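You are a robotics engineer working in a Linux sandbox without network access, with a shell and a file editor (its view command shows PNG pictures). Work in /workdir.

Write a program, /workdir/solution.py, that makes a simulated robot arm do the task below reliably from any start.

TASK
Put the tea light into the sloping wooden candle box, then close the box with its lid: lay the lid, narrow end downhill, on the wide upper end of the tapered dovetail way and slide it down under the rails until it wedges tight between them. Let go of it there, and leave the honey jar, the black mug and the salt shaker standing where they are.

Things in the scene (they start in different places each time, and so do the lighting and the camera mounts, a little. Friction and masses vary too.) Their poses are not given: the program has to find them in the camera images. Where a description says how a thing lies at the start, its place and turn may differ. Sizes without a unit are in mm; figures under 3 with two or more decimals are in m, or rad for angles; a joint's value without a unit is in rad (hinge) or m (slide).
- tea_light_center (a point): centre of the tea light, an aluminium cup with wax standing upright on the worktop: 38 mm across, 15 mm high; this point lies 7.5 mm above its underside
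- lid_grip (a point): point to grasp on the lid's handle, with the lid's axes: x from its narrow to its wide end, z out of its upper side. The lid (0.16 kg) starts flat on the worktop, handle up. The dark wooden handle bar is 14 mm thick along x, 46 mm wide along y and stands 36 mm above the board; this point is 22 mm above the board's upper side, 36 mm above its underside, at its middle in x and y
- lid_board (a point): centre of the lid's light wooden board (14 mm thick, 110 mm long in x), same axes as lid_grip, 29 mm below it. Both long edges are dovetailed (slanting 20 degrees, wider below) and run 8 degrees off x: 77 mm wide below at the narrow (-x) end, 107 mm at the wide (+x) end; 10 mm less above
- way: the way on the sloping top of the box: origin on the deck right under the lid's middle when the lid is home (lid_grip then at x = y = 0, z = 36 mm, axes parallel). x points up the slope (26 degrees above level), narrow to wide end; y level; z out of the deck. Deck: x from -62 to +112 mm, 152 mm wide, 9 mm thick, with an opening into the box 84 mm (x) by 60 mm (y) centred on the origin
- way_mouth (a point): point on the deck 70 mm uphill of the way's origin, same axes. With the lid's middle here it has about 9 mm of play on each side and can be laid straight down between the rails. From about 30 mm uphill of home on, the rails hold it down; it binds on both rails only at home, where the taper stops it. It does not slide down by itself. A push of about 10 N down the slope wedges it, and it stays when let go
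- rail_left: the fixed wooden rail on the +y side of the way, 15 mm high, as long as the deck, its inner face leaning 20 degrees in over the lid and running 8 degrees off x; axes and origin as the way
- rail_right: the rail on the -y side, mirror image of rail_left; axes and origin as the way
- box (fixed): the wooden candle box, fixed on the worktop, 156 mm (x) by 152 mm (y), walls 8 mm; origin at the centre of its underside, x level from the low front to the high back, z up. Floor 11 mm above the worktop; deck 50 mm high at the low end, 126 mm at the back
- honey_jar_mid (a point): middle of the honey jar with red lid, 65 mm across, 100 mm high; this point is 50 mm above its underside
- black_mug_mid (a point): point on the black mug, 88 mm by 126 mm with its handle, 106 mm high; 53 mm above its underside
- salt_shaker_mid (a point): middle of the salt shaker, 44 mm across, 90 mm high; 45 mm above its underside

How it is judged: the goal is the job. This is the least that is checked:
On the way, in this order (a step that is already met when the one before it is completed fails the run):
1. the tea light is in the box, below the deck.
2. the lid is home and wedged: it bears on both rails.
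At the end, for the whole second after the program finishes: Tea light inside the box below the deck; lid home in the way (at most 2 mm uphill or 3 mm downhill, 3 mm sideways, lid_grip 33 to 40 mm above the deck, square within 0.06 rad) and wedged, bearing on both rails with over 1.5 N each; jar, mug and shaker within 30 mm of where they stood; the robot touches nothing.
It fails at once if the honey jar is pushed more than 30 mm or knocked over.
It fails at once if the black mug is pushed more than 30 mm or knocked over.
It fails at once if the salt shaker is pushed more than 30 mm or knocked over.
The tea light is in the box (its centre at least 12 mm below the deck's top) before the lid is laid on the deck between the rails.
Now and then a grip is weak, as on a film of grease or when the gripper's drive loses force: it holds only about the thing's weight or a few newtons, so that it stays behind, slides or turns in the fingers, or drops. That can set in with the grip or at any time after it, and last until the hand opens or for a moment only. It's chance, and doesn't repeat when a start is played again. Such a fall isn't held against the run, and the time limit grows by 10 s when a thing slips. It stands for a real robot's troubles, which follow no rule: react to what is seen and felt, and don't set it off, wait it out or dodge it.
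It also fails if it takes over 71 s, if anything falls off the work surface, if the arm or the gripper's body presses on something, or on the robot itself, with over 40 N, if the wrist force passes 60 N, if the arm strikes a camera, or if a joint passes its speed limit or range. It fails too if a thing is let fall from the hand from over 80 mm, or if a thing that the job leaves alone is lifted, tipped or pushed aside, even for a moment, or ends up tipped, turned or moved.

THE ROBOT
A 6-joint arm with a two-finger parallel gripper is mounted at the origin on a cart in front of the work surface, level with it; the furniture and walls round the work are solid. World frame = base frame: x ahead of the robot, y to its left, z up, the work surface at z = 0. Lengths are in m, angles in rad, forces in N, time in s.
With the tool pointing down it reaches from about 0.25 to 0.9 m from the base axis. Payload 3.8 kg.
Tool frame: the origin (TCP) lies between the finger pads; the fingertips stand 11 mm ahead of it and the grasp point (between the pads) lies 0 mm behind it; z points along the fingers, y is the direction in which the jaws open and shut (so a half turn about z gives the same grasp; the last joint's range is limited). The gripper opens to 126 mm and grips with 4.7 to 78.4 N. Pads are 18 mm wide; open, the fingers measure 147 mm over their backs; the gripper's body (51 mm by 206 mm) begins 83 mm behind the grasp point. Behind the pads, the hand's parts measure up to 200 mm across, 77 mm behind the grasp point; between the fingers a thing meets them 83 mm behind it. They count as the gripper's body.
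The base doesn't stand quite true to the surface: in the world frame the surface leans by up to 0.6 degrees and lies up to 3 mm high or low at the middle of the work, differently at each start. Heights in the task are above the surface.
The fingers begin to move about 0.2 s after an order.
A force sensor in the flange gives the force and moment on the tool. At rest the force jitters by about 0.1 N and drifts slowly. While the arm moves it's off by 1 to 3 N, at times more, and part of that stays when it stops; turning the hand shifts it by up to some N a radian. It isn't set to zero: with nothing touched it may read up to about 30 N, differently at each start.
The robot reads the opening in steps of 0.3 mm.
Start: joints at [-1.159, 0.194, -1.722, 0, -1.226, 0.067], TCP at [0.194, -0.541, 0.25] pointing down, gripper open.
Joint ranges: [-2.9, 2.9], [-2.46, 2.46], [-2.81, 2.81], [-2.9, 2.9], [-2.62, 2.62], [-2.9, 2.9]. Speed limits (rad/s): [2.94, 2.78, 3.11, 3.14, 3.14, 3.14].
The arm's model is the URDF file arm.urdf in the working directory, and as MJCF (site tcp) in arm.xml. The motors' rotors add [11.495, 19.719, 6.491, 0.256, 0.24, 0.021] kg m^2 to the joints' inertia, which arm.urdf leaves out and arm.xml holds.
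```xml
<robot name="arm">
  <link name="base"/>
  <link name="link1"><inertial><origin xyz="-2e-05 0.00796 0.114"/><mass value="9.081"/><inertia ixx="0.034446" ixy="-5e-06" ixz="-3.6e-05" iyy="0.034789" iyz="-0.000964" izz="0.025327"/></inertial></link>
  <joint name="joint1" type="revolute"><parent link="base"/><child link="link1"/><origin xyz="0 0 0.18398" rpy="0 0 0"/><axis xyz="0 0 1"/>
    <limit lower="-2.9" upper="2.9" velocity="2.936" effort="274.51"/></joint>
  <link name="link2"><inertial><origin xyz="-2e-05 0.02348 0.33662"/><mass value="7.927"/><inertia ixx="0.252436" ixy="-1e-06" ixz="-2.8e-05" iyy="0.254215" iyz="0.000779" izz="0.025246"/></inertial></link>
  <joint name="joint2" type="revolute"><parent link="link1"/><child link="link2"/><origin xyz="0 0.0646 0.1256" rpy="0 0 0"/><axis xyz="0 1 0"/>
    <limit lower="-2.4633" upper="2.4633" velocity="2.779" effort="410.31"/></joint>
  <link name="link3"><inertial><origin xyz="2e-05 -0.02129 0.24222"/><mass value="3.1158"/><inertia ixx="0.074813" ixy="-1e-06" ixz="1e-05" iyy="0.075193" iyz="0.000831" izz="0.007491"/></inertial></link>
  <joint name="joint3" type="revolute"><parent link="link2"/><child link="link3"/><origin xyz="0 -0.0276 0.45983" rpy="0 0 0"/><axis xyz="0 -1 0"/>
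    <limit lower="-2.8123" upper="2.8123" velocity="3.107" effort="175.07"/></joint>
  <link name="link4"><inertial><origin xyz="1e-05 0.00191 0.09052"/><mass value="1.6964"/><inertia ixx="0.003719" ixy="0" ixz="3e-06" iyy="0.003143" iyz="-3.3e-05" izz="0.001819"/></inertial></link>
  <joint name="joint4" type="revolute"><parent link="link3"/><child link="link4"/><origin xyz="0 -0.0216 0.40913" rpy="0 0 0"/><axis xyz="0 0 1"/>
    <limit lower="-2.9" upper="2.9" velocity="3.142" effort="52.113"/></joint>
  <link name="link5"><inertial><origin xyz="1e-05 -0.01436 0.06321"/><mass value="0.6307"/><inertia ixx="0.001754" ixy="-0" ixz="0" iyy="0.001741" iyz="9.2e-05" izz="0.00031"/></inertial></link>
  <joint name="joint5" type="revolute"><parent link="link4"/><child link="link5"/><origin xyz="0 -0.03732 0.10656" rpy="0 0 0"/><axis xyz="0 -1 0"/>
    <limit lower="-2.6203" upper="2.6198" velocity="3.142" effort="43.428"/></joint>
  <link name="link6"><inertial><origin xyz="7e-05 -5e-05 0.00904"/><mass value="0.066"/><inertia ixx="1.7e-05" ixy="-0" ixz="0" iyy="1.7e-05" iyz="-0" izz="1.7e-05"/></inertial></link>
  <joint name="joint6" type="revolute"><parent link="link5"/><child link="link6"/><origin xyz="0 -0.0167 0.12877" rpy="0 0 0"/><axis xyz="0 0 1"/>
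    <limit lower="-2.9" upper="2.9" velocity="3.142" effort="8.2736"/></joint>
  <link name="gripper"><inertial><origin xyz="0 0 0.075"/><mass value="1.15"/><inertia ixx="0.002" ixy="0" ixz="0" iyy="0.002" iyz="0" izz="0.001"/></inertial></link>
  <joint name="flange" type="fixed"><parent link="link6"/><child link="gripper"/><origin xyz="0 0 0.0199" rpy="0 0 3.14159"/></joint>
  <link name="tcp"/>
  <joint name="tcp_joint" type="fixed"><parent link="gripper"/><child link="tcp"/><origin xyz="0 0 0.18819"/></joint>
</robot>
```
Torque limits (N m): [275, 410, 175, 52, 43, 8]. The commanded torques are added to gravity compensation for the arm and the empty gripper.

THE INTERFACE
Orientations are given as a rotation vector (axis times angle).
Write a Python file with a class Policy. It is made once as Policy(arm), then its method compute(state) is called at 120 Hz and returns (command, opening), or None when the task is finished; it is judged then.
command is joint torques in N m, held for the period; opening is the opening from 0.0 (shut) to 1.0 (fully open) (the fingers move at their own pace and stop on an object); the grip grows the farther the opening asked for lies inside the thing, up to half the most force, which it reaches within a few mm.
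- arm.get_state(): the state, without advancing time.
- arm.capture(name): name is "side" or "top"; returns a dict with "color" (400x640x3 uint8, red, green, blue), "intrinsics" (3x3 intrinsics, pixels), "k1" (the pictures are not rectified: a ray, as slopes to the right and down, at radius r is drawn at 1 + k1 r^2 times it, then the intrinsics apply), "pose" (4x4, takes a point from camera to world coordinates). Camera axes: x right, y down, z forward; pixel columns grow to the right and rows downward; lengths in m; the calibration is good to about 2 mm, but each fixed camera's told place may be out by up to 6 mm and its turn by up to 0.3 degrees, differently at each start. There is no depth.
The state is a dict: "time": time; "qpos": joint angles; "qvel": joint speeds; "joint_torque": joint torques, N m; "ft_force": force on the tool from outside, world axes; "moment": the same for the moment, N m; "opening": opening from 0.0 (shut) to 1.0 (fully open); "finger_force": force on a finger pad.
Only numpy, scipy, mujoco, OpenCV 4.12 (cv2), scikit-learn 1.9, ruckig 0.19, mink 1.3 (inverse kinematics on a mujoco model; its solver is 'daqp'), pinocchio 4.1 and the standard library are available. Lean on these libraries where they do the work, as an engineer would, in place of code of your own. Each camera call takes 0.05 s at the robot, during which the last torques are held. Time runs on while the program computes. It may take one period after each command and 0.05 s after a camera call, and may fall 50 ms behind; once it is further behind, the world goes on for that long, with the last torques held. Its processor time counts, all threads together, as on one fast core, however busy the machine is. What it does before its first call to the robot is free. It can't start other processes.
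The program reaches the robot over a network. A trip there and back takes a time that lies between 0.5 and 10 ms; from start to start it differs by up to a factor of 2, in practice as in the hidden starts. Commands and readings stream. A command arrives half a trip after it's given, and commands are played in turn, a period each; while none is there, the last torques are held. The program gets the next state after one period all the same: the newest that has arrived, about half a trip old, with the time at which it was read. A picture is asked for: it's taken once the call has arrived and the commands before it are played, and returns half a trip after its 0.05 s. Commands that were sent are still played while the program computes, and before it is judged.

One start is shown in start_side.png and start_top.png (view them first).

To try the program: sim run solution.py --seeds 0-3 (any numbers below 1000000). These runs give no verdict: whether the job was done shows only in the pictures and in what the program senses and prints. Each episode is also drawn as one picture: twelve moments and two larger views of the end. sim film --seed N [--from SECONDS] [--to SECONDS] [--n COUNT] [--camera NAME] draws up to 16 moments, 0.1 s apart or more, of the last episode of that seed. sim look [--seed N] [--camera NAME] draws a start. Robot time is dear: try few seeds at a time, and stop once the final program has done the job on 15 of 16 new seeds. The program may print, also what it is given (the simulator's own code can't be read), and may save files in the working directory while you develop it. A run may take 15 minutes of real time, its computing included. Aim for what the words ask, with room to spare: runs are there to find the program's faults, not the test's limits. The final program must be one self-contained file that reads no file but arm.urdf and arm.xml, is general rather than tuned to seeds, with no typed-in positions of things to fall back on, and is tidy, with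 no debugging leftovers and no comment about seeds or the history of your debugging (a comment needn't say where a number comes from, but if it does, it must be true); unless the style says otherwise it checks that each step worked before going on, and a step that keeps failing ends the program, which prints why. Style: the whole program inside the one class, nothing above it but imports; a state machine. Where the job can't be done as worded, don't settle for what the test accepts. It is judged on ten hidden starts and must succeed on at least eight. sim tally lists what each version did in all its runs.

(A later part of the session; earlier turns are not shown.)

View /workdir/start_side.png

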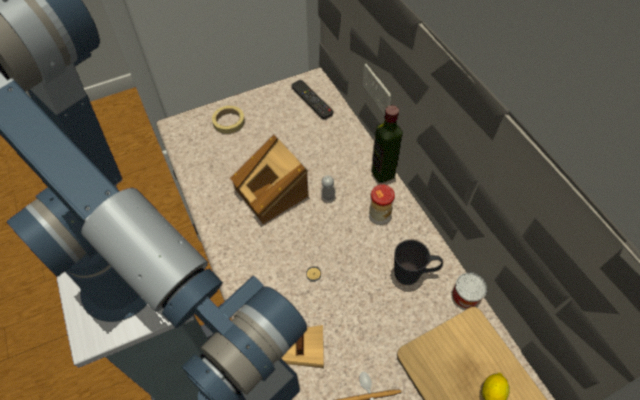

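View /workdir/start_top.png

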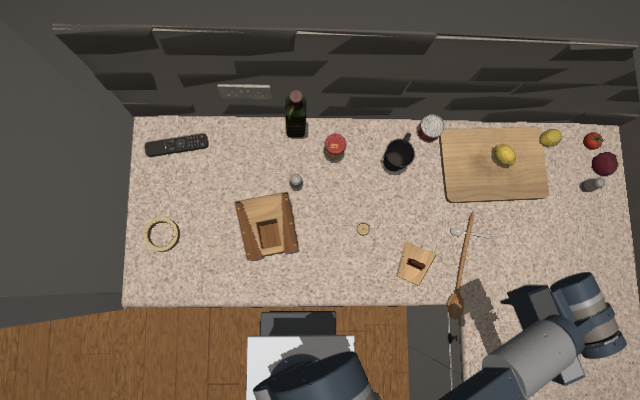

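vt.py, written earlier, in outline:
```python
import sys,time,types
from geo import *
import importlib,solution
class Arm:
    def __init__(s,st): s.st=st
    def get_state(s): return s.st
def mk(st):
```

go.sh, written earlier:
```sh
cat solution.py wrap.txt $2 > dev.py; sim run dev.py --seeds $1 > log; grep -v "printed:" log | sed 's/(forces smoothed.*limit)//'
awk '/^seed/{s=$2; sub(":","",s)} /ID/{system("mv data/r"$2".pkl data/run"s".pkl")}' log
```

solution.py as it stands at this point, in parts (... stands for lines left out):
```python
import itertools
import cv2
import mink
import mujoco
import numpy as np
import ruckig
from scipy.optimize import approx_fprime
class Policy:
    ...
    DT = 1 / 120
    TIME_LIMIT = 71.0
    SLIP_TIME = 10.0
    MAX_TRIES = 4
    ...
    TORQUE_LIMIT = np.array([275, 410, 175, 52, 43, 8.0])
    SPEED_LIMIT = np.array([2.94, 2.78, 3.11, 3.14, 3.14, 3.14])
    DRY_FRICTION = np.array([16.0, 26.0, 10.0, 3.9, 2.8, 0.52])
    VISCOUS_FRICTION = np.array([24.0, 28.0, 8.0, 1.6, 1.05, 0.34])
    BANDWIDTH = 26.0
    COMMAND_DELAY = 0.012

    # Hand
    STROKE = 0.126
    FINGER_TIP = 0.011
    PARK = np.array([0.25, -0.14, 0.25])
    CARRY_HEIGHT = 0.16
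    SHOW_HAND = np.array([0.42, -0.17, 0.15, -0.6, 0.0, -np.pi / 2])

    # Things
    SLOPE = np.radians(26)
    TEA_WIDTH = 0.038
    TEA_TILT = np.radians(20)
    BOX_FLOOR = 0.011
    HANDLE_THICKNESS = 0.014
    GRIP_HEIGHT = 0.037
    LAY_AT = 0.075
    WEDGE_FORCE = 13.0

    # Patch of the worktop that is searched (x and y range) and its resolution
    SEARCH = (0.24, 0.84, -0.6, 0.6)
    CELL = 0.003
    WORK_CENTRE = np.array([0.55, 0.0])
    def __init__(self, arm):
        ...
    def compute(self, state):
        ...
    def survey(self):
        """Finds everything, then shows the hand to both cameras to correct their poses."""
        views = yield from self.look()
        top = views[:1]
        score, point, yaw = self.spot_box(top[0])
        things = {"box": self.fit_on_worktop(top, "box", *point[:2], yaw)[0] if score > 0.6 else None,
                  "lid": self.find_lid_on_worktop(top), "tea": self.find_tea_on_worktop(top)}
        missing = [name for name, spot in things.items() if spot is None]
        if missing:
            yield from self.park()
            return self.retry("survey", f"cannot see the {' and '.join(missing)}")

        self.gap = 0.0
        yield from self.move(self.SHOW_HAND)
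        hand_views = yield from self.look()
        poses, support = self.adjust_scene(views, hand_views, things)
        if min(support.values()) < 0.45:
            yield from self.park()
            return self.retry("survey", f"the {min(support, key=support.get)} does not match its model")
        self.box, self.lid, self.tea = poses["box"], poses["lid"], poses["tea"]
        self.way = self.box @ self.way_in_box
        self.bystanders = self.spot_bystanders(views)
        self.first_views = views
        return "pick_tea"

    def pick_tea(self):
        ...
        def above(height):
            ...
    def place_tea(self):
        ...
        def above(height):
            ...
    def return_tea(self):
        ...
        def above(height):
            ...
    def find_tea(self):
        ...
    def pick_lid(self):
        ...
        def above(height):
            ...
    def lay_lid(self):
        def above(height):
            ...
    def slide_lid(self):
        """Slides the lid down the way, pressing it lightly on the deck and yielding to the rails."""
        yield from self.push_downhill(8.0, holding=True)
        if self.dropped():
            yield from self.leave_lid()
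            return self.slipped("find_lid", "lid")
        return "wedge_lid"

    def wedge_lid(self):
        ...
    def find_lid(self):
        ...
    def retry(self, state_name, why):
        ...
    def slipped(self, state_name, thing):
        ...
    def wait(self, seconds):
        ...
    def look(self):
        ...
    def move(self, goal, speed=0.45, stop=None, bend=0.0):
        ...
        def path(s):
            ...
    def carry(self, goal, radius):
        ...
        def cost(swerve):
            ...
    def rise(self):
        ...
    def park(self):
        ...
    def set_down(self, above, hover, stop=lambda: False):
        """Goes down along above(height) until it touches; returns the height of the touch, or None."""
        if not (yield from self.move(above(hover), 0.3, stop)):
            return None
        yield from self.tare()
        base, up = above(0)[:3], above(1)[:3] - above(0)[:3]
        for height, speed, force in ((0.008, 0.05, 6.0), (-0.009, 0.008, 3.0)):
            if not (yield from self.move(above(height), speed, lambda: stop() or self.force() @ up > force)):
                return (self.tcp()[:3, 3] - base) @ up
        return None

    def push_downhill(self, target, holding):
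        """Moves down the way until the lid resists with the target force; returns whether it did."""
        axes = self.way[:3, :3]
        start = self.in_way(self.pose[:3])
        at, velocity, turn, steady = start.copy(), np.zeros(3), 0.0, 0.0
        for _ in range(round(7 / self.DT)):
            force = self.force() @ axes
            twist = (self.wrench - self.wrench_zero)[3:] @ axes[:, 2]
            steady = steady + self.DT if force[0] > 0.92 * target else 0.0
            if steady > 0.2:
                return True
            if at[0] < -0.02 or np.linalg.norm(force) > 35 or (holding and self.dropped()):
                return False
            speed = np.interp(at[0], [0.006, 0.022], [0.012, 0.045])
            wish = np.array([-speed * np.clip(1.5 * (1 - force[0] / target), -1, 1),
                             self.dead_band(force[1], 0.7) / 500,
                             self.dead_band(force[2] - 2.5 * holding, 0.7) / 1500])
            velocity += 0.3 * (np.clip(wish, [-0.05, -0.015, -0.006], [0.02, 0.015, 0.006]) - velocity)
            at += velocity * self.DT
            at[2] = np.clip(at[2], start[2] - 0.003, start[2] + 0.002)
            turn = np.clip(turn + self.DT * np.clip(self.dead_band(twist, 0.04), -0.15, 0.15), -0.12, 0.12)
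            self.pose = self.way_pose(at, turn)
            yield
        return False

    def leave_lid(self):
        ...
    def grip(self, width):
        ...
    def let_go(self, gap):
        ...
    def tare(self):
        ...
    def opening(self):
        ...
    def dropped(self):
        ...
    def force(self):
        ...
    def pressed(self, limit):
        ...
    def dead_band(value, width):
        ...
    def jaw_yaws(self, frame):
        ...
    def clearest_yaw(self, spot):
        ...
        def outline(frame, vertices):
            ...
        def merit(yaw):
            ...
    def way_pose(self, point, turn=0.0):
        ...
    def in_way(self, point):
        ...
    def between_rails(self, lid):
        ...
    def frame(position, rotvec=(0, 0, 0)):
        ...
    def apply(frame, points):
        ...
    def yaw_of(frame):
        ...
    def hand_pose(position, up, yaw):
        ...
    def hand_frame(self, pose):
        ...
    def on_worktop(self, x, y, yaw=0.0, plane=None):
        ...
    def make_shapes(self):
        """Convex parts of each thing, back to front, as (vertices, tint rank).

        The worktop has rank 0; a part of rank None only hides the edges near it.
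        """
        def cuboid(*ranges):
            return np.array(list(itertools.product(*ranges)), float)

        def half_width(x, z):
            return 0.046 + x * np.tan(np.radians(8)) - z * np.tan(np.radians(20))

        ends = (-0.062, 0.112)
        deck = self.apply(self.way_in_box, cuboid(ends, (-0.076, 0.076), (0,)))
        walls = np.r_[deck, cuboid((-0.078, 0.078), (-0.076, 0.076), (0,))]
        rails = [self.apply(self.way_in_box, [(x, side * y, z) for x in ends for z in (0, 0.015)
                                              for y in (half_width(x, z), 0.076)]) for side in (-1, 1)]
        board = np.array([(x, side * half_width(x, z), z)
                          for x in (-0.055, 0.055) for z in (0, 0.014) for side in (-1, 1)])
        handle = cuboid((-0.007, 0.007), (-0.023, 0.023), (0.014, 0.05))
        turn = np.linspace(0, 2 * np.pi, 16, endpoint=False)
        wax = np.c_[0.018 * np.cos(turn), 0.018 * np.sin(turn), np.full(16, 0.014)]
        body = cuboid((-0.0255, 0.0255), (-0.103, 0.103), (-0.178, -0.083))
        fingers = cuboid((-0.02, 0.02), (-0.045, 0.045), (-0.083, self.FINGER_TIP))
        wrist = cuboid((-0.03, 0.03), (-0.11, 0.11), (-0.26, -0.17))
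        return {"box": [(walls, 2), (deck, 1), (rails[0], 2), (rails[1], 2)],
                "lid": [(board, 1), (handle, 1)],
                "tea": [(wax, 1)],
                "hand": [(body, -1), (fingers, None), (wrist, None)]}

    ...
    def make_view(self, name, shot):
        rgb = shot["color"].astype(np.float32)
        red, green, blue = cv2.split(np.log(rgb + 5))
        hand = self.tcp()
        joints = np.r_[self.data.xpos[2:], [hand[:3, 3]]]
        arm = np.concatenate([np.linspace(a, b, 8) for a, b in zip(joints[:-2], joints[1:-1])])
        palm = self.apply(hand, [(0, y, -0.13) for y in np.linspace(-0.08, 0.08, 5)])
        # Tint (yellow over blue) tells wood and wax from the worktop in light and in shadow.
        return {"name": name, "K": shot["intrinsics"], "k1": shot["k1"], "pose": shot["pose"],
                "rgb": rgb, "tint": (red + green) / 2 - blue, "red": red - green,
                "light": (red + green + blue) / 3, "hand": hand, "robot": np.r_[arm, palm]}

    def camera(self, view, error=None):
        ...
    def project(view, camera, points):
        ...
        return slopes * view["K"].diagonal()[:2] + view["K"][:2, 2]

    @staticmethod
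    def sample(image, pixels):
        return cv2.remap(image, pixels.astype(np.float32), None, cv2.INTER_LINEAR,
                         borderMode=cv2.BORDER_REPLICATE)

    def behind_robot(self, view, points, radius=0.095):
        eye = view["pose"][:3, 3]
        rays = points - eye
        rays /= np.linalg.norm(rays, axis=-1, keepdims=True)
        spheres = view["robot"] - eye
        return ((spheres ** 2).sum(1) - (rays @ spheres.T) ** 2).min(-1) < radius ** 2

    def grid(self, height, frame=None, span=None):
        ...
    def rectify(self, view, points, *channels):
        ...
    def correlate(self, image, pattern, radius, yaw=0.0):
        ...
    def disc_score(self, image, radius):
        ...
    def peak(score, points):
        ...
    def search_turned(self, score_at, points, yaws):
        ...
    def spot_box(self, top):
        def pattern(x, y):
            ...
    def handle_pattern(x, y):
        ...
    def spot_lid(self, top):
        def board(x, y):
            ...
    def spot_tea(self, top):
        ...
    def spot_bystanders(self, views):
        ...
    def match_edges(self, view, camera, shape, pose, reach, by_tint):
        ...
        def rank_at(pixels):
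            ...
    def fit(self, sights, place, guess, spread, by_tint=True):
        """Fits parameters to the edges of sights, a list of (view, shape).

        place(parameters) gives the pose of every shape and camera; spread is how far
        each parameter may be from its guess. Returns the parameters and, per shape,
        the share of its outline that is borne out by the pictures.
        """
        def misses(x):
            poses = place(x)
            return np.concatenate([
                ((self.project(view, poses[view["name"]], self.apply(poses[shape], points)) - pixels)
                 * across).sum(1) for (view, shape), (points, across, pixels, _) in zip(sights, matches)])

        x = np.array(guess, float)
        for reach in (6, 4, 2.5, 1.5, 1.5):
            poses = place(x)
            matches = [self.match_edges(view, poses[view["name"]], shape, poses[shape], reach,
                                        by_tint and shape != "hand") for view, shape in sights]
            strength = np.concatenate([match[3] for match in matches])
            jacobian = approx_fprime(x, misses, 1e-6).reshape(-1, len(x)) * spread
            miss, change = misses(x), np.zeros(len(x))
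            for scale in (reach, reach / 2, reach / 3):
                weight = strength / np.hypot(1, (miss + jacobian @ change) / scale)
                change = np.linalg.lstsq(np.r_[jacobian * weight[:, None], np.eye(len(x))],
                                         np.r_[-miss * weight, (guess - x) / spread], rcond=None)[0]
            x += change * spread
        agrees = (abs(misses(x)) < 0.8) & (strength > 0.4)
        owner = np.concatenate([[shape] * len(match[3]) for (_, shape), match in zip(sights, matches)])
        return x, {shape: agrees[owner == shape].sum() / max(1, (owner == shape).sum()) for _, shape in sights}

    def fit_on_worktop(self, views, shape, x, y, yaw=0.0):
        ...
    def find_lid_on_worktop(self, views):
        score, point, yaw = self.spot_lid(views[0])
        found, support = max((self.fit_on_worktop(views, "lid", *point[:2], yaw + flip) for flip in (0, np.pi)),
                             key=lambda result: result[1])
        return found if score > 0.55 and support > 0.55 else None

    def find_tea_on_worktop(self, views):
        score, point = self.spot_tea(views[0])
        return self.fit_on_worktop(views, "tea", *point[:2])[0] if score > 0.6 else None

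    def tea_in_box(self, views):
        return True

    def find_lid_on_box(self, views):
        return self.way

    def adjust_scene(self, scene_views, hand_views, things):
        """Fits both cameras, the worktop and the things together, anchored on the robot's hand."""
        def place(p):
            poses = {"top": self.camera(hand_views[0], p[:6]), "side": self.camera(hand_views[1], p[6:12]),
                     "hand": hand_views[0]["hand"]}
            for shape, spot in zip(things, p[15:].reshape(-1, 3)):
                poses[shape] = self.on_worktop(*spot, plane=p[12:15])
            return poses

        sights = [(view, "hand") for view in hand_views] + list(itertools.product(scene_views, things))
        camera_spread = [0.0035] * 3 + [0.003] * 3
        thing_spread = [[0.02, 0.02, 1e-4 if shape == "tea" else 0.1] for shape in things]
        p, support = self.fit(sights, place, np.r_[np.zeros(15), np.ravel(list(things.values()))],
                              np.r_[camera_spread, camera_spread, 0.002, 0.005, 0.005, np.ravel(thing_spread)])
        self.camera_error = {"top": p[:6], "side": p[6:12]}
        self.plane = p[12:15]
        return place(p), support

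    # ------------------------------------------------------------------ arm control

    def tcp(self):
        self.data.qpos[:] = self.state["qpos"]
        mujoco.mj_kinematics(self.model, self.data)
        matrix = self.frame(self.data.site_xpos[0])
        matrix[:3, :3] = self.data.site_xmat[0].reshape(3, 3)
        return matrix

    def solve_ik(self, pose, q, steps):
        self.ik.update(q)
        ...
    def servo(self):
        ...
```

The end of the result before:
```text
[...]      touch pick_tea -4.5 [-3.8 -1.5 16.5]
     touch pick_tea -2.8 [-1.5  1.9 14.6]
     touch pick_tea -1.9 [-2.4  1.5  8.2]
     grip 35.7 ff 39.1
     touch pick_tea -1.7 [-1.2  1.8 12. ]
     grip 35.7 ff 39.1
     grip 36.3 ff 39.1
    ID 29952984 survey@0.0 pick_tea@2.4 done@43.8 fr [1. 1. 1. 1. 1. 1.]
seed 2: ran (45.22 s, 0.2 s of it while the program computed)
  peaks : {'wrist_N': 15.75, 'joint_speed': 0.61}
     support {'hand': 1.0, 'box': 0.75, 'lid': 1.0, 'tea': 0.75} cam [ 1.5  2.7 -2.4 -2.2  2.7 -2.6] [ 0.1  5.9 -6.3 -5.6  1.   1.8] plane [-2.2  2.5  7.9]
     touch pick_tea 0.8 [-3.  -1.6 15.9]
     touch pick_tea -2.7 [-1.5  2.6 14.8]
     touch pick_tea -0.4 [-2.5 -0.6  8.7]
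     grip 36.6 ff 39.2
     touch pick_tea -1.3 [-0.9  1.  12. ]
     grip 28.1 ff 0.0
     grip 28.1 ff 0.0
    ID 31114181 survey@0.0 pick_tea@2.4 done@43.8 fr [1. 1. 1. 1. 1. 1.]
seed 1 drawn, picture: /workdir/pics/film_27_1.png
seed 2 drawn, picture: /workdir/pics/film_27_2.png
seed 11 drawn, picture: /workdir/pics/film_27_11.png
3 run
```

```bash
cd /workdir; cat > cal.py <<'E'
from vt import *
import itertools
from scipy.optimize import least_squares
np.set_printoptions(precision=2,suppress=True,linewidth=200)
def views(p,d):
    out=[]
    for sn,n,shot,st in d['V']: p.state=st; out.append(p.make_view(n,shot))
    return out
if __name__=='__main__':
 for sd in (1,11,2):
  d=pickle.load(open(f'data/cal{sd}.pkl','rb'));p=mk(d['V'][0][3]);V=views(p,d);p.camera_error=d['camera_error'];p.plane=d['plane']
  H=V[2:-2];x=np.r_[p.camera_error['top'],p.camera_error['side'],np.zeros(9)];x0=x.copy()
  def res(x,each=False):
    r=[]
    for v,(pt,ac,px,st) in zip(H,Mt):
        k=v['name']=='side';cam=p.camera(v,x[6*k:6*k+6]);vv=dict(v);vv['K']=v['K'].copy();vv['K'][[0,1],[0,1]]*=1+x[12+k]
        q=pt+np.c_[np.sign(pt[:,0])*x[14]+x[17],np.sign(pt[:,1])*x[15]+x[18],np.full(len(pt),x[16])]
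        r.append(((p.project(vv,cam,p.apply(v['hand'],q))-px)*ac).sum(1)*(st>.5))
    return r if each else np.r_[np.concatenate(r),x[:12]/.02,x[12:14]/.02,x[14:]/.02]
  for reach in(3,2,1.5):
    Mt=[p.match_edges(v,p.camera(v,x[6*(v['name']=='side'):][:6]),'hand',v['hand'],reach,False) for v in H]
    x=least_squares(res,x,loss='cauchy',f_scale=.3,x_scale=1e-3).x
  print(sd,'top',x[:6]*1e3,'side',x[6:12]*1e3,'f',x[12:14]*1e3,'hand dx dy dz ox oy',x[14:19]*1e3)
  print('  med|r|',np.array([np.median(abs(r)) for r in res(x,1)]))
  G=d['bystanders'];T=np.array(G['touch']);pl=np.linalg.solve(np.c_[np.ones(3),T[:,:2]-[.55,0]],T[:,2]);print('  plane true',pl*1e3,'est',p.plane*1e3)
  c=np.array([G['c'][1][0,3],G['c'][0][1,3]])
  if sd!=2:
    for nm,vs in(('top',V[-2:-1]),('side',V[-1:]),('both',V[-2:])):
      print('  tea err',nm,(p.fit_on_worktop(vs,'tea',*c)[0][:2]-c)*1e3)
  ims=[]
  for v in H:
      p.camera_error={'top':x[:6],'side':x[6:12]}
      u=(p.project(v,p.camera(v),p.apply(v['hand'],[0,0,-.1]))).astype(int)*3-[150,150];u=np.clip(u,0,[1620,900])
      ims.append(draw(p,v,{'hand':v['hand']},['hand'],3)[u[1]:u[1]+300,u[0]:u[0]+300])
  if sd==1: cv2.imwrite('m.png',np.vstack([np.hstack(ims[i*6:i*6+6]) for i in range(3)]))
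E
python cal.py
```

View /workdir/m.png

View /workdir/pics/film_27_2.png

```text
1 top [-1.23  2.2   2.1   5.16  7.21 -2.64] side [-2.82 23.58 -1.48 23.42 -0.17 -4.44] f [1.49 2.8 ] hand dx dy dz ox oy [-0.59 -0.63 -1.64 -0.5   0.04]
  med|r| [0.   0.04 0.   0.01 0.02 0.04 0.   0.04 0.02 0.11 0.   0.   0.    nan 0.   0.1  0.15 0.07]
  plane true [-0.11 -8.27 -0.62] est [-3.99 -2.53  3.22]
  tea err top [0. 0.]
  tea err side [-0.54 -5.77]
  tea err both [-0.54 -5.77]
11 top [-4.18  3.67  3.95  8.75  2.41 -0.9 ] side [-10.39   6.13   1.2    2.55   7.36   1.07] f [1.19 2.03] hand dx dy dz ox oy [-0.64 -0.75 -1.43 -0.14  0.01]
  med|r| [0.   0.03 0.   0.04 0.   0.05 0.   0.03 0.   0.03 0.   0.   0.   0.09 0.   0.07 0.11 0.03]
  plane true [-2.83  4.43 -3.37] est [-3.31  5.26  6.68]
  tea err top [0. 0.]
  tea err side [-1.57 -8.67]
  tea err both [-1.57 -8.67]
2 top [-1.01  5.22  2.4   0.32  1.67 -2.77] side [-0.91  4.72 -1.88 -2.01  0.25  4.25] f [ 1.62 -6.45] hand dx dy dz ox oy [-0.56 -0.39 -6.38 -0.32 -0.06]
  med|r| [0.   0.03 0.   0.03 0.02 0.   0.   0.04 0.   0.05  nan 0.   0.    nan 0.   0.   0.08 0.04]
  plane true [-0.08  2.45  6.88] est [-2.16  2.5   7.9 ]
numpy/_core/fromnumeric.py:3860: RuntimeWarning: Mean of empty slice.
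  return _methods._mean(a, axis=axis, dtype=dtype,
numpy/_core/_methods.py:144: RuntimeWarning: invalid value encountered in scalar divide
  ret = ret.dtype.type(ret / rcount)
```

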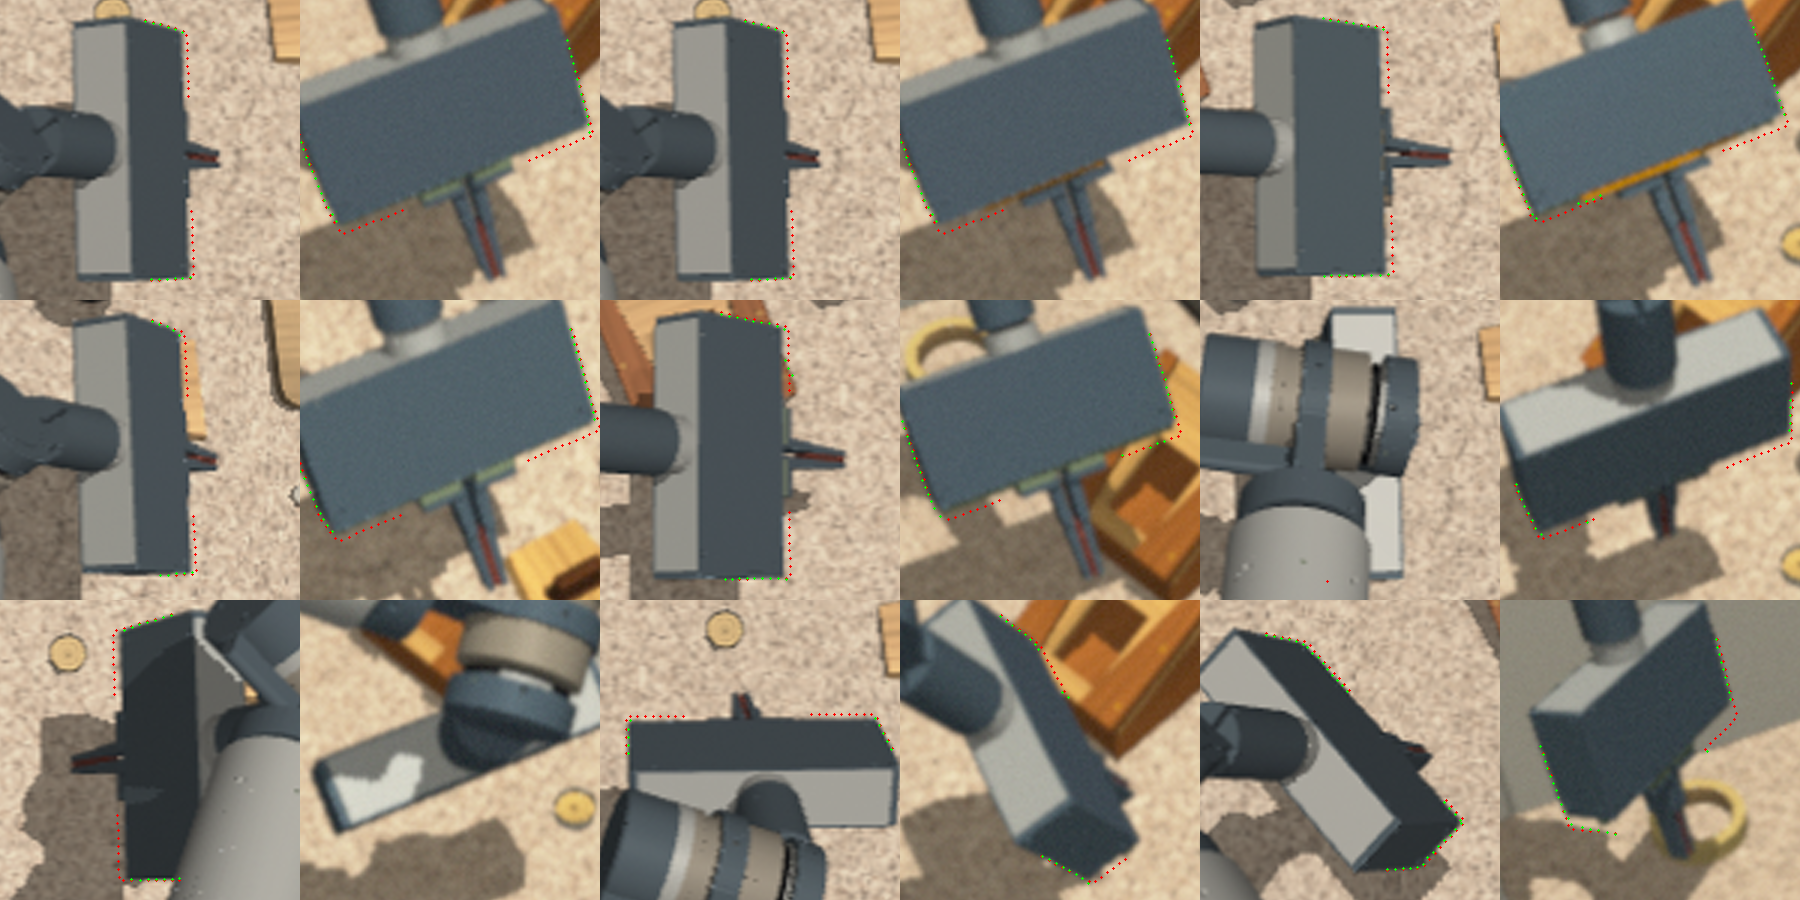

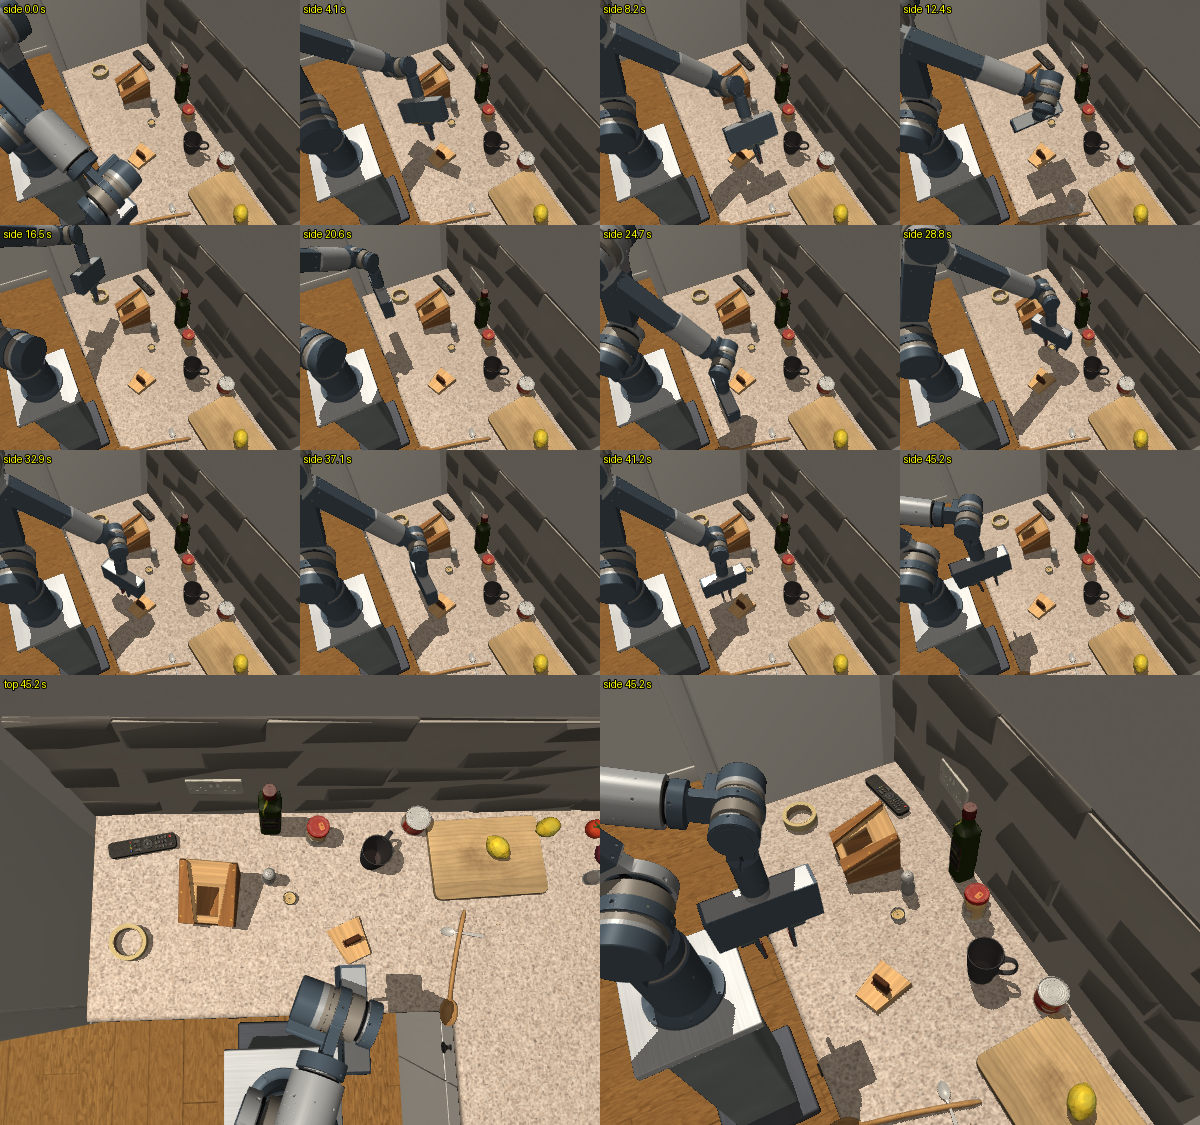

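```bash
cd /workdir; python - <<'E'
s=open('solution.py').read()
s=s.replace("body = cuboid((-0.0255, 0.0255), (-0.103, 0.103), (-0.178, -0.083))","body = cuboid((-0.025, 0.025), (-0.1025, 0.1025), (-0.178, -0.089))")
s=s.replace("""        palm = self.apply(hand, [(0, y, -0.13) for y in np.linspace(-0.08, 0.08, 5)])
""","""        palm = self.apply(hand, list(itertools.product([0], np.linspace(-0.08, 0.08, 5), (-0.15, -0.1))))
        fingers = self.apply(hand, [(0, 0, -0.05), (0, 0, -0.01)])
        spheres = np.r_[np.c_[arm, np.full(len(arm), 0.09)], np.c_[np.r_[palm, fingers], np.full(12, 0.05)]]
""").replace('"robot": np.r_[arm, palm]','"robot": spheres')
s=s.replace("points, radius=0.095)","points)").replace("""        spheres = view["robot"] - eye
        return ((spheres ** 2).sum(1) - (rays @ spheres.T) ** 2).min(-1) < radius ** 2""","""        centres, radii = view["robot"][:, :3] - eye, view["robot"][:, 3]
        return ((centres ** 2).sum(1) - (rays @ centres.T) ** 2 < radii ** 2).any(-1)""")
s=s.replace("PARK = np.array([0.25, -0.14, 0.25])","PARK = np.array([0.2, -0.23, 0.25])")
open('solution.py','w').write(s)
s=open('cal.py').read()
s=s.replace("  ims=[]\n","""  est=lambda:None
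  for mode in ('multi',):
    q=mk(d['V'][0][3]);q.camera_error={'top':x[:6].copy(),'side':x[6:12].copy()};q.plane=pl
    W=[dict(v) for v in V]
    for v in W: v['K']=v['K'].copy();v['K'][[0,1],[0,1]]*=1+x[12+(v['name']=='side')]; v['robot']=v['robot']*[1,1,1,.01]
    if sd!=2: print('  multi tea err',[(q.fit_on_worktop([v],'tea',*c)[0][:2]-c)*1e3 for v in W[-2:]])
    th={}
    for sh in('box','lid'):
      T0=d[sh];g=(*T0[:2,3],q.yaw_of(T0));a=q.fit_on_worktop(W[:1],sh,*g)[0];b=q.fit_on_worktop(W[1:2],sh,*g)[0];th[sh]=a
      print('  ',sh,'top',a*1e3,'side-top',(b-a)*1e3)
  q=mk(d['V'][0][3]);th['tea']=q.find_tea_on_worktop(V[:1]);po,su=q.adjust_scene(V[:2],V[2:4],th)
  print('  single: plane',q.plane*1e3,{k:(np.r_[po[k][:2,3],q.yaw_of(po[k])]-th[k])*1e3 for k in('box','lid')},q.camera_error['top']*1e3,q.camera_error['side']*1e3)
  if sd!=2: print('  single tea err',[(q.fit_on_worktop([dict(v,robot=v['robot']*[1,1,1,.01])],'tea',*c)[0][:2]-c)*1e3 for v in V[-2:]])
  ims=[]
""").replace("for reach in(3,2,1.5)","for reach in(4,3,2,1.5)").replace("if sd!=2:\n    for nm","if 0:\n    for nm")
open('cal.py','w').write(s)
E
python cal.py 2>/dev/null
```

```text
1 top [ 4.72  1.57  0.17  4.73  1.81 -0.9 ] side [-7.35  1.1   0.98  3.46  4.01 -4.72] f [-1.04 -1.71] hand dx dy dz ox oy [-0.73  0.32 -1.01  0.15  0.15]
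  med|r| [0.07 0.27 0.13 0.31 0.11 0.16 0.11 0.13 0.08 0.15  nan 0.28 0.09  nan 0.06 0.09 0.18 0.1 ]
  plane true [-0.11 -8.27 -0.62] est [-3.99 -2.53  3.22]
  multi tea err [array([0.33, 1.31]), array([ 0.61, -1.9 ])]
   box top [577.06 130.8  372.61] side-top [-2.28  0.78 -0.14]
   lid top [  570.05  -318.29 -1493.26] side-top [ 1.28 -0.11 -6.83]
  single: plane [-1.83 -1.39  2.55] {'box': array([-0.94, -0.18,  2.41]), 'lid': array([-0.36, -1.27, -2.27])} [ 3.86 -1.9  -2.13  1.23  2.96 -2.96] [-2.58 -0.87 -2.82  1.02  0.34  1.46]
  single tea err [array([-0.85, -0.02]), array([-0.2 , -0.67])]
11 top [ 0.84 -1.61  0.29  4.42 -2.74  0.49] side [-10.62  -1.73  -1.72  -4.32   7.78   2.57] f [-0.11  0.16] hand dx dy dz ox oy [-0.41  0.32 -1.54  0.17  0.04]
  med|r| [0.04 0.1  0.06 0.07 0.08 0.15 0.05 0.09 0.09 0.17  nan 0.1  0.07  nan 0.1  0.13 0.11 0.16]
  plane true [-2.83  4.43 -3.37] est [-3.31  5.26  6.68]
  multi tea err [array([-0.17,  0.42]), array([-0.13, -2.85])]
   box top [ 601.8   118.17 -132.75] side-top [  0.92   3.76 -17.31]
   lid top [  557.66  -100.98 -2582.38] side-top [1.1  0.58 4.6 ]
  single: plane [-1.59  4.77  6.01] {'box': array([-1.38,  1.43,  0.19]), 'lid': array([-0.46, -0.36,  6.2 ])} [-1.49 -3.4  -4.86  2.77 -0.74 -2.25] [-0.73  1.22 -2.14 -2.8  -0.04  2.45]
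  single tea err [array([-1.3 , -0.49]), array([-1.03, -3.64])]
2 top [ 0.74  9.29  2.09  3.73  0.48 -1.69] side [ -3.68  -6.37  -7.79 -11.06   2.4    3.69] f [ 0.87 -1.12] hand dx dy dz ox oy [-0.63  0.21 -1.07  0.21  0.04]
  med|r| [0.09 0.06 0.06 0.03 0.1  0.17 0.05 0.12 0.15 0.15  nan 0.36 0.06  nan 0.12 0.08 0.13 0.08]
  plane true [-0.08  2.45  6.88] est [-2.16  2.5   7.9 ]
   box top [573.94 191.54 -96.06] side-top [ -0.55   3.69 -22.31]
   lid top [ 441.45 -204.95  414.12] side-top [-2.28 -0.76 -1.79]
  single: plane [-0.51  1.32  5.44] {'box': array([-0.9 ,  1.03, -4.  ]), 'lid': array([-1.37, -0.42, -0.74])} [ 0.56  2.34 -1.21 -2.03  0.75 -2.18] [-1.06  2.84 -5.44 -3.8   0.41  1.84]
```

```bash
cd /workdir; python - <<'E'
s=open('solution.py').read()
s=s.replace("cuboid((-0.025, 0.025), (-0.1025, 0.1025), (-0.178, -0.089))","cuboid((-0.0245, 0.0245), (-0.1028, 0.1028), (-0.178, -0.09))")
s=s.replace("np.full(16, 0.014)","np.full(16, 0.012)")
s=s.replace("SHOW_HAND = np.array([0.42, -0.17, 0.15, -0.6, 0.0, -np.pi / 2])","SHOW_HAND = np.array([[0.46, -0.33, 0.16, -0.7, 0.0, -np.pi / 2],\n                          [0.45, 0.0, 0.18, -0.7, 0.0, -np.pi / 2]])")
s=s.replace("""        yield from self.move(self.SHOW_HAND)
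        hand_views = yield from self.look()
""","""        hand_views = []
        for pose in self.SHOW_HAND:
            yield from self.move(pose)
            hand_views += yield from self.look()
""")
s=s.replace("""            poses = {"top": self.camera(hand_views[0], p[:6]), "side": self.camera(hand_views[1], p[6:12]),
                     "hand": hand_views[0]["hand"]}
""","""            poses = {"top": self.camera(hand_views[0], p[:6]), "side": self.camera(hand_views[1], p[6:12])}
""")
s=s.replace("""        def misses(x):
            poses = place(x)
            return np.concatenate([
                ((self.project(view, poses[view["name"]], self.apply(poses[shape], points)) - pixels)
                 * across).sum(1) for (view, shape), (points, across, pixels, _) in zip(sights, matches)])
""","""        def arrange(x):
            poses = place(x)
            return [(view, poses[view["name"]], shape, view["hand"] if shape == "hand" else poses[shape])
                    for view, shape in sights]

        def misses(x):
            return np.concatenate([
                ((self.project(view, camera, self.apply(pose, points)) - pixels) * across).sum(1)
                for (view, camera, _, pose), (points, across, pixels, _) in zip(arrange(x), matches)])
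""")
s=s.replace("""            poses = place(x)
            matches = [self.match_edges(view, poses[view["name"]], shape, poses[shape], reach,
                                        by_tint and shape != "hand") for view, shape in sights]
            strength = np.concatenate([match[3] for match in matches])
""","""            matches = [self.match_edges(view, camera, shape, pose, reach, by_tint and shape != "hand")
                       for view, camera, shape, pose in arrange(x)]
            strength = np.concatenate([match[3] for match in matches])
            # Blur shifts tint edges in the side view, so they count for less.
            trust = np.concatenate([np.full(len(match[3]), 0.4 if view["name"] == "side" and shape != "hand" else 1)
                                    for (view, shape), match in zip(sights, matches)])
""").replace("weight = strength / np.hypot","weight = trust * strength / np.hypot")
open('solution.py','w').write(s)
s=open('cal.py').read()
s=s.replace("V[2:4],th","V[8:12],th");open('cal.py','w').write(s)
E
python cal.py 2>/dev/null
python - <<'E'
from cal import *
rows=[]
for sd in(1,2,11,8):
    d=pickle.load(open(f'data/run{sd}.pkl','rb'));p=mk(d['V'][0][3]);V=views(p,d);p.camera_error=d['camera_error'];p.plane=d['plane']
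    r=[]
    for v in V[4:]:
        u=p.project(v,p.camera(v),d['way'][:3,3]).astype(int)-[38,42]
        r.append(cv2.resize(v['rgb'][u[1]:u[1]+76,u[0]:u[0]+76,::-1].astype(np.uint8),None,fx=4,fy=4,interpolation=cv2.INTER_CUBIC))
    rows.append(np.hstack((r+[r[0]*0]*2)[:6]))
cv2.imwrite('m.png',np.vstack(rows))
E
```

View /workdir/m.png

```text
1 top [ 5.16  0.61  0.09  3.89  1.4  -1.01] side [-6.47  0.83  1.86  3.17  3.23 -4.41] f [-1.16 -2.23] hand dx dy dz ox oy [-0.24  0.03 -0.11  0.14  0.14]
  med|r| [0.03 0.27 0.09 0.26 0.13 0.09 0.05 0.16 0.1  0.15  nan 0.25 0.09  nan 0.12 0.14 0.2  0.09]
  plane true [-0.11 -8.27 -0.62] est [-3.99 -2.53  3.22]
  multi tea err [array([0.18, 1.21]), array([ 0.66, -0.93])]
   box top [576.88 130.92 372.34] side-top [-2.35  0.41  0.65]
   lid top [  569.85  -318.14 -1493.55] side-top [ 1.24 -0.32 -6.93]
  single: plane [-1.69  0.14 -1.69] {'box': array([ 1.  , -0.66, -2.33]), 'lid': array([-0.22, -0.72,  0.01])} [ 3.97 -1.71 -1.23  2.04  2.7  -0.45] [-0.8  -1.08 -3.92  2.65 -2.02  0.38]
  single tea err [array([0.16, 0.4 ]), array([-0.23,  2.76])]
11 top [ 0.21 -1.92  0.6   4.14 -2.21  0.44] side [-9.64 -2.64  2.07 -5.43  6.99  2.65] f [-0.16 -2.16] hand dx dy dz ox oy [ 0.08 -0.03 -0.6   0.2   0.04]
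  med|r| [0.09 0.14 0.06 0.18 0.09 0.08 0.02 0.12 0.11 0.12  nan 0.02 0.11  nan 0.08 0.17 0.12 0.15]
  plane true [-2.83  4.43 -3.37] est [-3.31  5.26  6.68]
  multi tea err [array([-0.17,  0.11]), array([-0.07, -2.17])]
   box top [ 601.7   118.08 -132.67] side-top [  0.44   3.07 -17.44]
   lid top [  557.55  -101.05 -2583.3 ] side-top [0.8  0.09 6.11]
  single: plane [-1.04  3.42  2.85] {'box': array([-1.16,  0.58,  2.12]), 'lid': array([-0.68,  0.17,  1.9 ])} [-1.2  -3.99 -1.2   2.33 -1.06 -0.4 ] [-1.85  1.92 -2.93 -0.74  0.07  4.4 ]
  single tea err [array([-0.83,  0.08]), array([-1.21, -0.5 ])]
2 top [ 0.09  9.62  1.99  4.04  1.02 -1.59] side [ -5.44  -5.74  -0.15 -10.72   4.     2.71] f [ 0.93 -7.12] hand dx dy dz ox oy [-0.02 -0.15 -0.32  0.22  0.05]
  med|r| [0.14 0.15 0.07 0.14 0.16 0.07 0.09 0.11 0.14 0.07  nan 0.34 0.09  nan 0.09 0.11 0.19 0.1 ]
  plane true [-0.08  2.45  6.88] est [-2.16  2.5   7.9 ]
   box top [574.05 191.46 -96.08] side-top [ -0.38   3.48 -21.3 ]
   lid top [ 441.49 -205.08  414.59] side-top [-1.94 -1.06 -1.88]
  single: plane [-0.2   0.6   1.81] {'box': array([-0.34,  0.17, -3.44]), 'lid': array([-1.62,  0.34, -1.62])} [ 0.82  2.47  1.31 -1.9   0.44 -0.64] [-0.61  3.27 -7.43 -2.03 -0.56  2.9 ]
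Traceback (most recent call last):
  File "<stdin>", line 4, in <module>
FileNotFoundError: [Errno 2] No such file or directory: 'data/run1.pkl'
```

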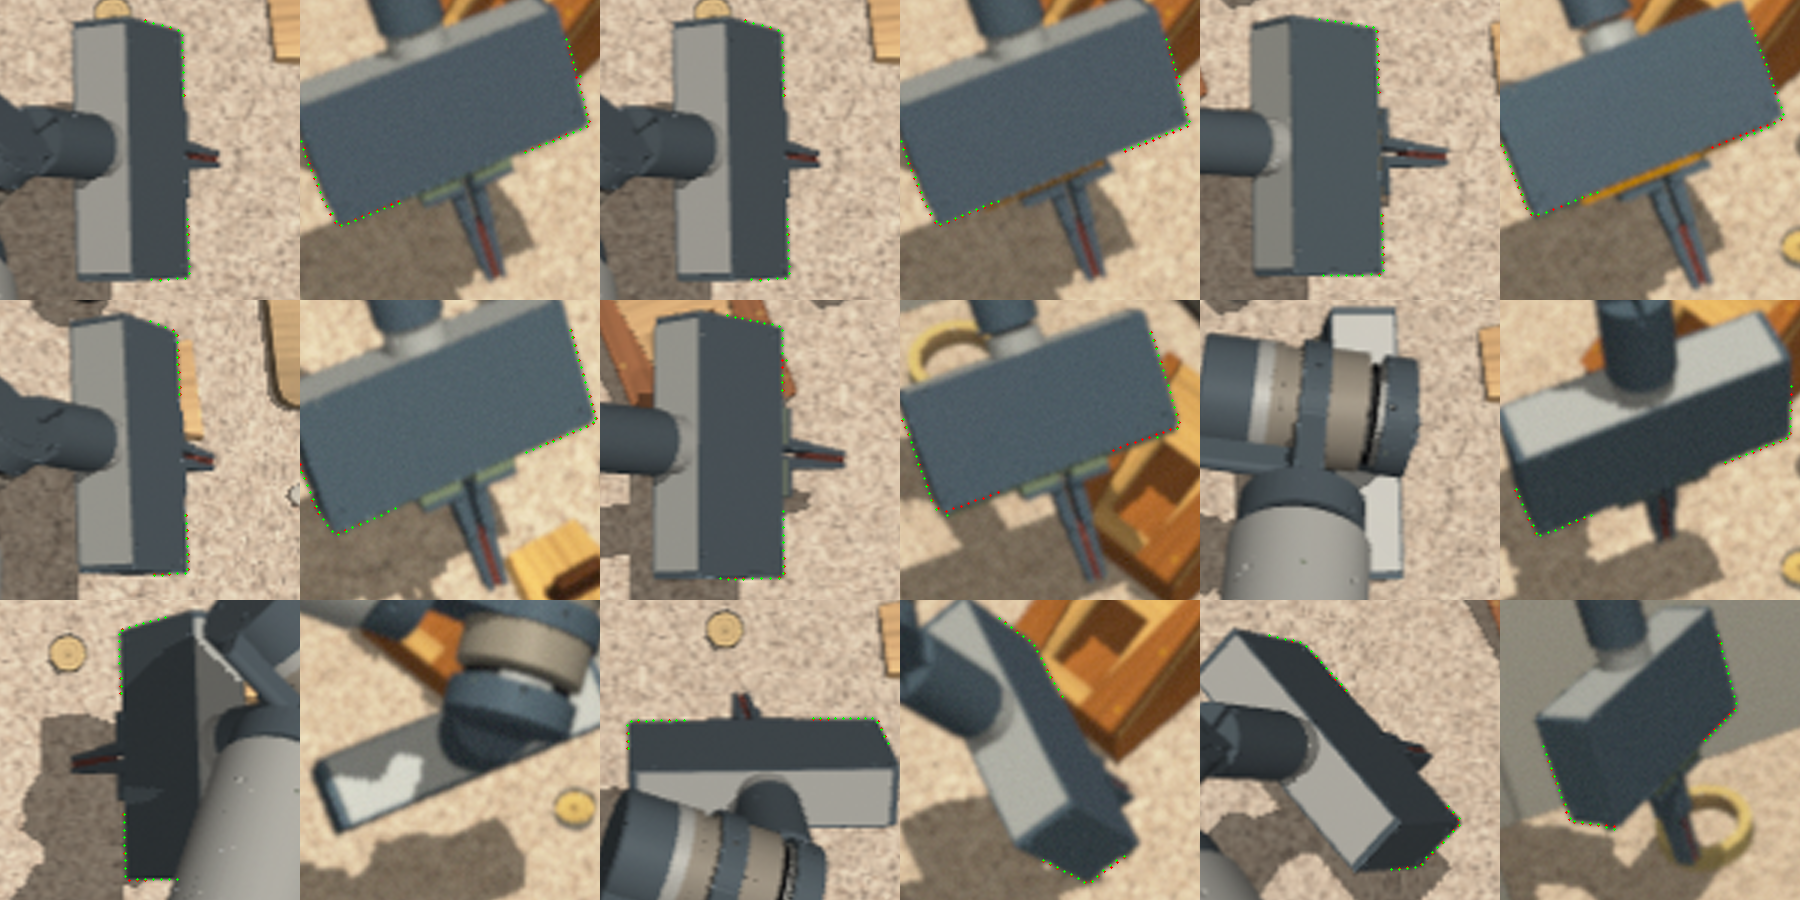

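```bash
cd /workdir; python - <<'E'
s=open('solution.py').read()
a=s.index("    def tea_in_box");b=s.index("    def adjust_scene")
s=s[:a]+'''    def tea_in_box(self, views):
        """Whether part of the floor under the opening has turned paler than it was at first."""
        opening = self.grid(0, self.way, (-0.036, 0.037, -0.024, 0.025))
        before, = self.rectify(self.first_views[0], opening, "red")
        now, = self.rectify(views[0], opening, "red")
        wood = np.median(before) - np.median(self.rectify(views[0], self.grid(0), "red")[0])
        return (before - now > 0.4 * wood).sum() * self.CELL ** 2 > 0.25 * self.TEA_WIDTH ** 2

    def find_lid_on_box(self, views):
        """Pose of the lid if it lies on the deck or on the rails, else None."""
        cameras = {view["name"]: self.camera(view) for view in views}
        results = []
        for level, spread in ((0.0, [0.01, 0.01, 0.001, 0.01, 0.01, 0.1]),
                              (0.01, [0.01, 0.01, 0.006, 0.15, 0.1, 0.2])):
            points = self.grid(level + 0.034, self.way, (-0.1, 0.15, -0.11, 0.11))
            lights = [self.rectify(view, points, "light")[0] for view in views]
            score, point, yaw = self.search_turned(
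                lambda yaw: np.mean([self.correlate(light, self.handle_pattern, 0.033, yaw) for light in lights], 0),
                points, np.radians(np.arange(-60, 61, 10)))

            def place(p):
                return {"lid": self.way @ self.frame(p[:3], p[3:]), **cameras}

            guess = np.r_[self.in_way(point)[:2], level, 0, 0, yaw]
            p, support = self.fit([(view, "lid") for view in views], place, guess, np.array(spread), by_tint=False)
            results.append((support["lid"], score, place(p)["lid"]))
        support, score, lid = max(results, key=lambda result: result[0])
        return lid if support > 0.3 else None

'''+s[b:]
s=s.replace('[0] if score > 0.6 else None\n\n    def tea_in','[0] if score > 0.85 else None\n\n    def tea_in')
s=s.replace("score > 0.55 and support > 0.55","score > 0.75 and support > 0.7")
s=s.replace("LAY_AT = 0.075","LAY_AT = 0.088")
s=s.replace("((0.008, 0.05, 6.0), (-0.009, 0.008, 3.0))","((0.006, 0.035, 5.0), (-0.009, 0.007, 3.0))")
s=s.replace("self.push_downhill(8.0, holding=True)","self.push_downhill(6.0, holding=True)")
s=s.replace("""            if steady > 0.2:
""","""            if steady > 0.2 or (holding and (steady > 0 or at[0] < 0.004)):
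""")
open('solution.py','w').write(s)
E
bash go.sh 2,6,8,11
```

```text
seed 2: stopped at 38.41 s: the force at the wrist passed 60 N (38.41 s, 0.41 s of it while the program computed)
  peaks : {'wrist_N': 60.5, 'joint_speed': 0.6}
     support {'hand': 0.96, 'box': 0.68, 'lid': 0.89, 'tea': 1.0} cam [ 0.7  2.6  0.8 -1.8  0.4 -0.9] [-0.5  3.3 -7.8 -1.9 -0.7  2.6] plane [-0.2  0.5  1.9]
     touch pick_tea -0.3 [-2.8  0.3  9.8]
     grip 36.6 ff 39.2
     touch place_tea 1.5 [-4.   2.9  4.7]
     grip 13.8 ff 39.2
     touch lay_lid 2.8 [-7.2  0.1  7.7]
     push True [ 3.9 -0.1 39.8] F [0.6 0.  3.3] turn 0.0 op 13.8
     push True [-5.2  0.  39.8] F [13.  -1.7  6.7] turn -0.9 op 22.2
     lid seen [ 2.5 -2.  12.6] [-248.2   36.8   47.1]
    34.5 s: the lid stuck short of home; trying again.
     grip 13.8 ff 38.6
seed 6: stopped at 38.86 s: the force at the wrist passed 60 N (38.86 s, 0.17 s of it while the program computed)
  peaks : {'wrist_N': 61.13, 'joint_speed': 0.6}
     support {'hand': 0.99, 'box': 0.7, 'lid': 0.73, 'tea': 1.0} cam [-0.7  0.2  1.3 -0.2 -0.9  1.6] [-0.8  2.7 -5.7 -1.2 -1.7 -0.4] plane [-0.2 -0.2  0.5]
     touch pick_tea 3.3 [-0.5  0.4  7.5]
     grip 36.3 ff 39.2
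     touch place_tea 3.7 [-2.7  2.4  5.6]
     grip 13.8 ff 39.2
     touch lay_lid -0.4 [-2.8 -1.3  6.8]
     push True [ 3.9  0.4 37.3] F [1.7 1.9 3.5] turn -5.8 op 13.8
     push True [-4.5  0.4 37.3] F [13.   0.9  0.9] turn 0.0 op 22.2
     lid seen [ 1.6 -0.2 10.5] [-238.1   15.    73. ]
    35.0 s: the lid stuck short of home; trying again.
     grip 14.3 ff 38.6
seed 8: stopped at 46.11 s: the force at the wrist passed 60 N (46.11 s, 0.18 s of it while the program computed)
  peaks : {'wrist_N': 63.27, 'joint_speed': 0.6}
     support {'hand': 0.99, 'box': 0.72, 'lid': 0.85, 'tea': 1.0} cam [-1.1  1.1  2.2  0.5 -0.5 -0.8] [-1.5 -2.6 -1.8  3.8 -1.9  0.2] plane [-0.4 -2.7  2. ]
     touch pick_tea 1.5 [-1.   1.3 10.3]
     grip 36.0 ff 39.0
    9.1 s: the tea light slipped from the fingers; trying again.
     touch pick_tea 1.5 [0.1 1.7 9.6]
     grip 36.0 ff 39.0
     touch place_tea -0.0 [-2.8 -0.3  5.5]
     grip 13.8 ff 39.2
     touch lay_lid -0.8 [-8.8 -2.2 12.8]
     push True [ 3.9 -0.1 36.4] F [ 0.9 -0.5  2.4] turn 0.0 op 13.8
     push True [-4.9  0.1 36.4] F [12.7  2.2  1. ] turn 0.6 op 22.2
     lid seen [ 2.1 -3.6  9.8] [-62.7  -2.9  -1.5]
    42.4 s: the lid stuck short of home; trying again.
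     grip 13.8 ff 39.2
seed 11: ran (37.93 s, 0.19 s of it while the program computed)
  peaks : {'wrist_N': 14.31, 'joint_speed': 0.6}
     support {'hand': 0.99, 'box': 0.74, 'lid': 0.88, 'tea': 1.0} cam [-1.2 -3.9 -1.   2.4 -1.  -0.3] [-1.6  1.9 -3.1 -0.6 -0.1  4. ] plane [-1.1  3.3  2.7]
     touch pick_tea 0.3 [-2.3  1.5  8.5]
     grip 36.3 ff 39.2
     touch place_tea -2.4 [-2.   0.5  6.1]
     grip 13.8 ff 39.2
     touch lay_lid -0.5 [-4.2  1.5  5.2]
     push True [ 4.1  0.4 36.5] F [1.2 2.2 2.7] turn 0.0 op 13.8
     push True [-5.6  0.3 36.5] F [14.1  0.5  0.5] turn -0.0 op 22.2
     lid seen [-0.9 -2.2  0.1] [-0.8  2.9 12.2]
    Done: the tea light is in the box and the lid is wedged home.
    ID 29952984 survey@0.0 pick_tea@3.8 place_tea@9.6 find_tea@17.8 pick_lid@20.0 lay_lid@24.7 slide_lid@29.1 wedge_lid@31.4 find_lid@34.5 done@36.5 fr [1. 1. 1. 1. 1. 1.]
seed 2 drawn, picture: /workdir/pics/film_31_2.png
seed 6 drawn, picture: /workdir/pics/film_31_6.png
seed 8 drawn, picture: /workdir/pics/film_31_8.png
seed 11 drawn, picture: /workdir/pics/film_31_11.png
4 run
```

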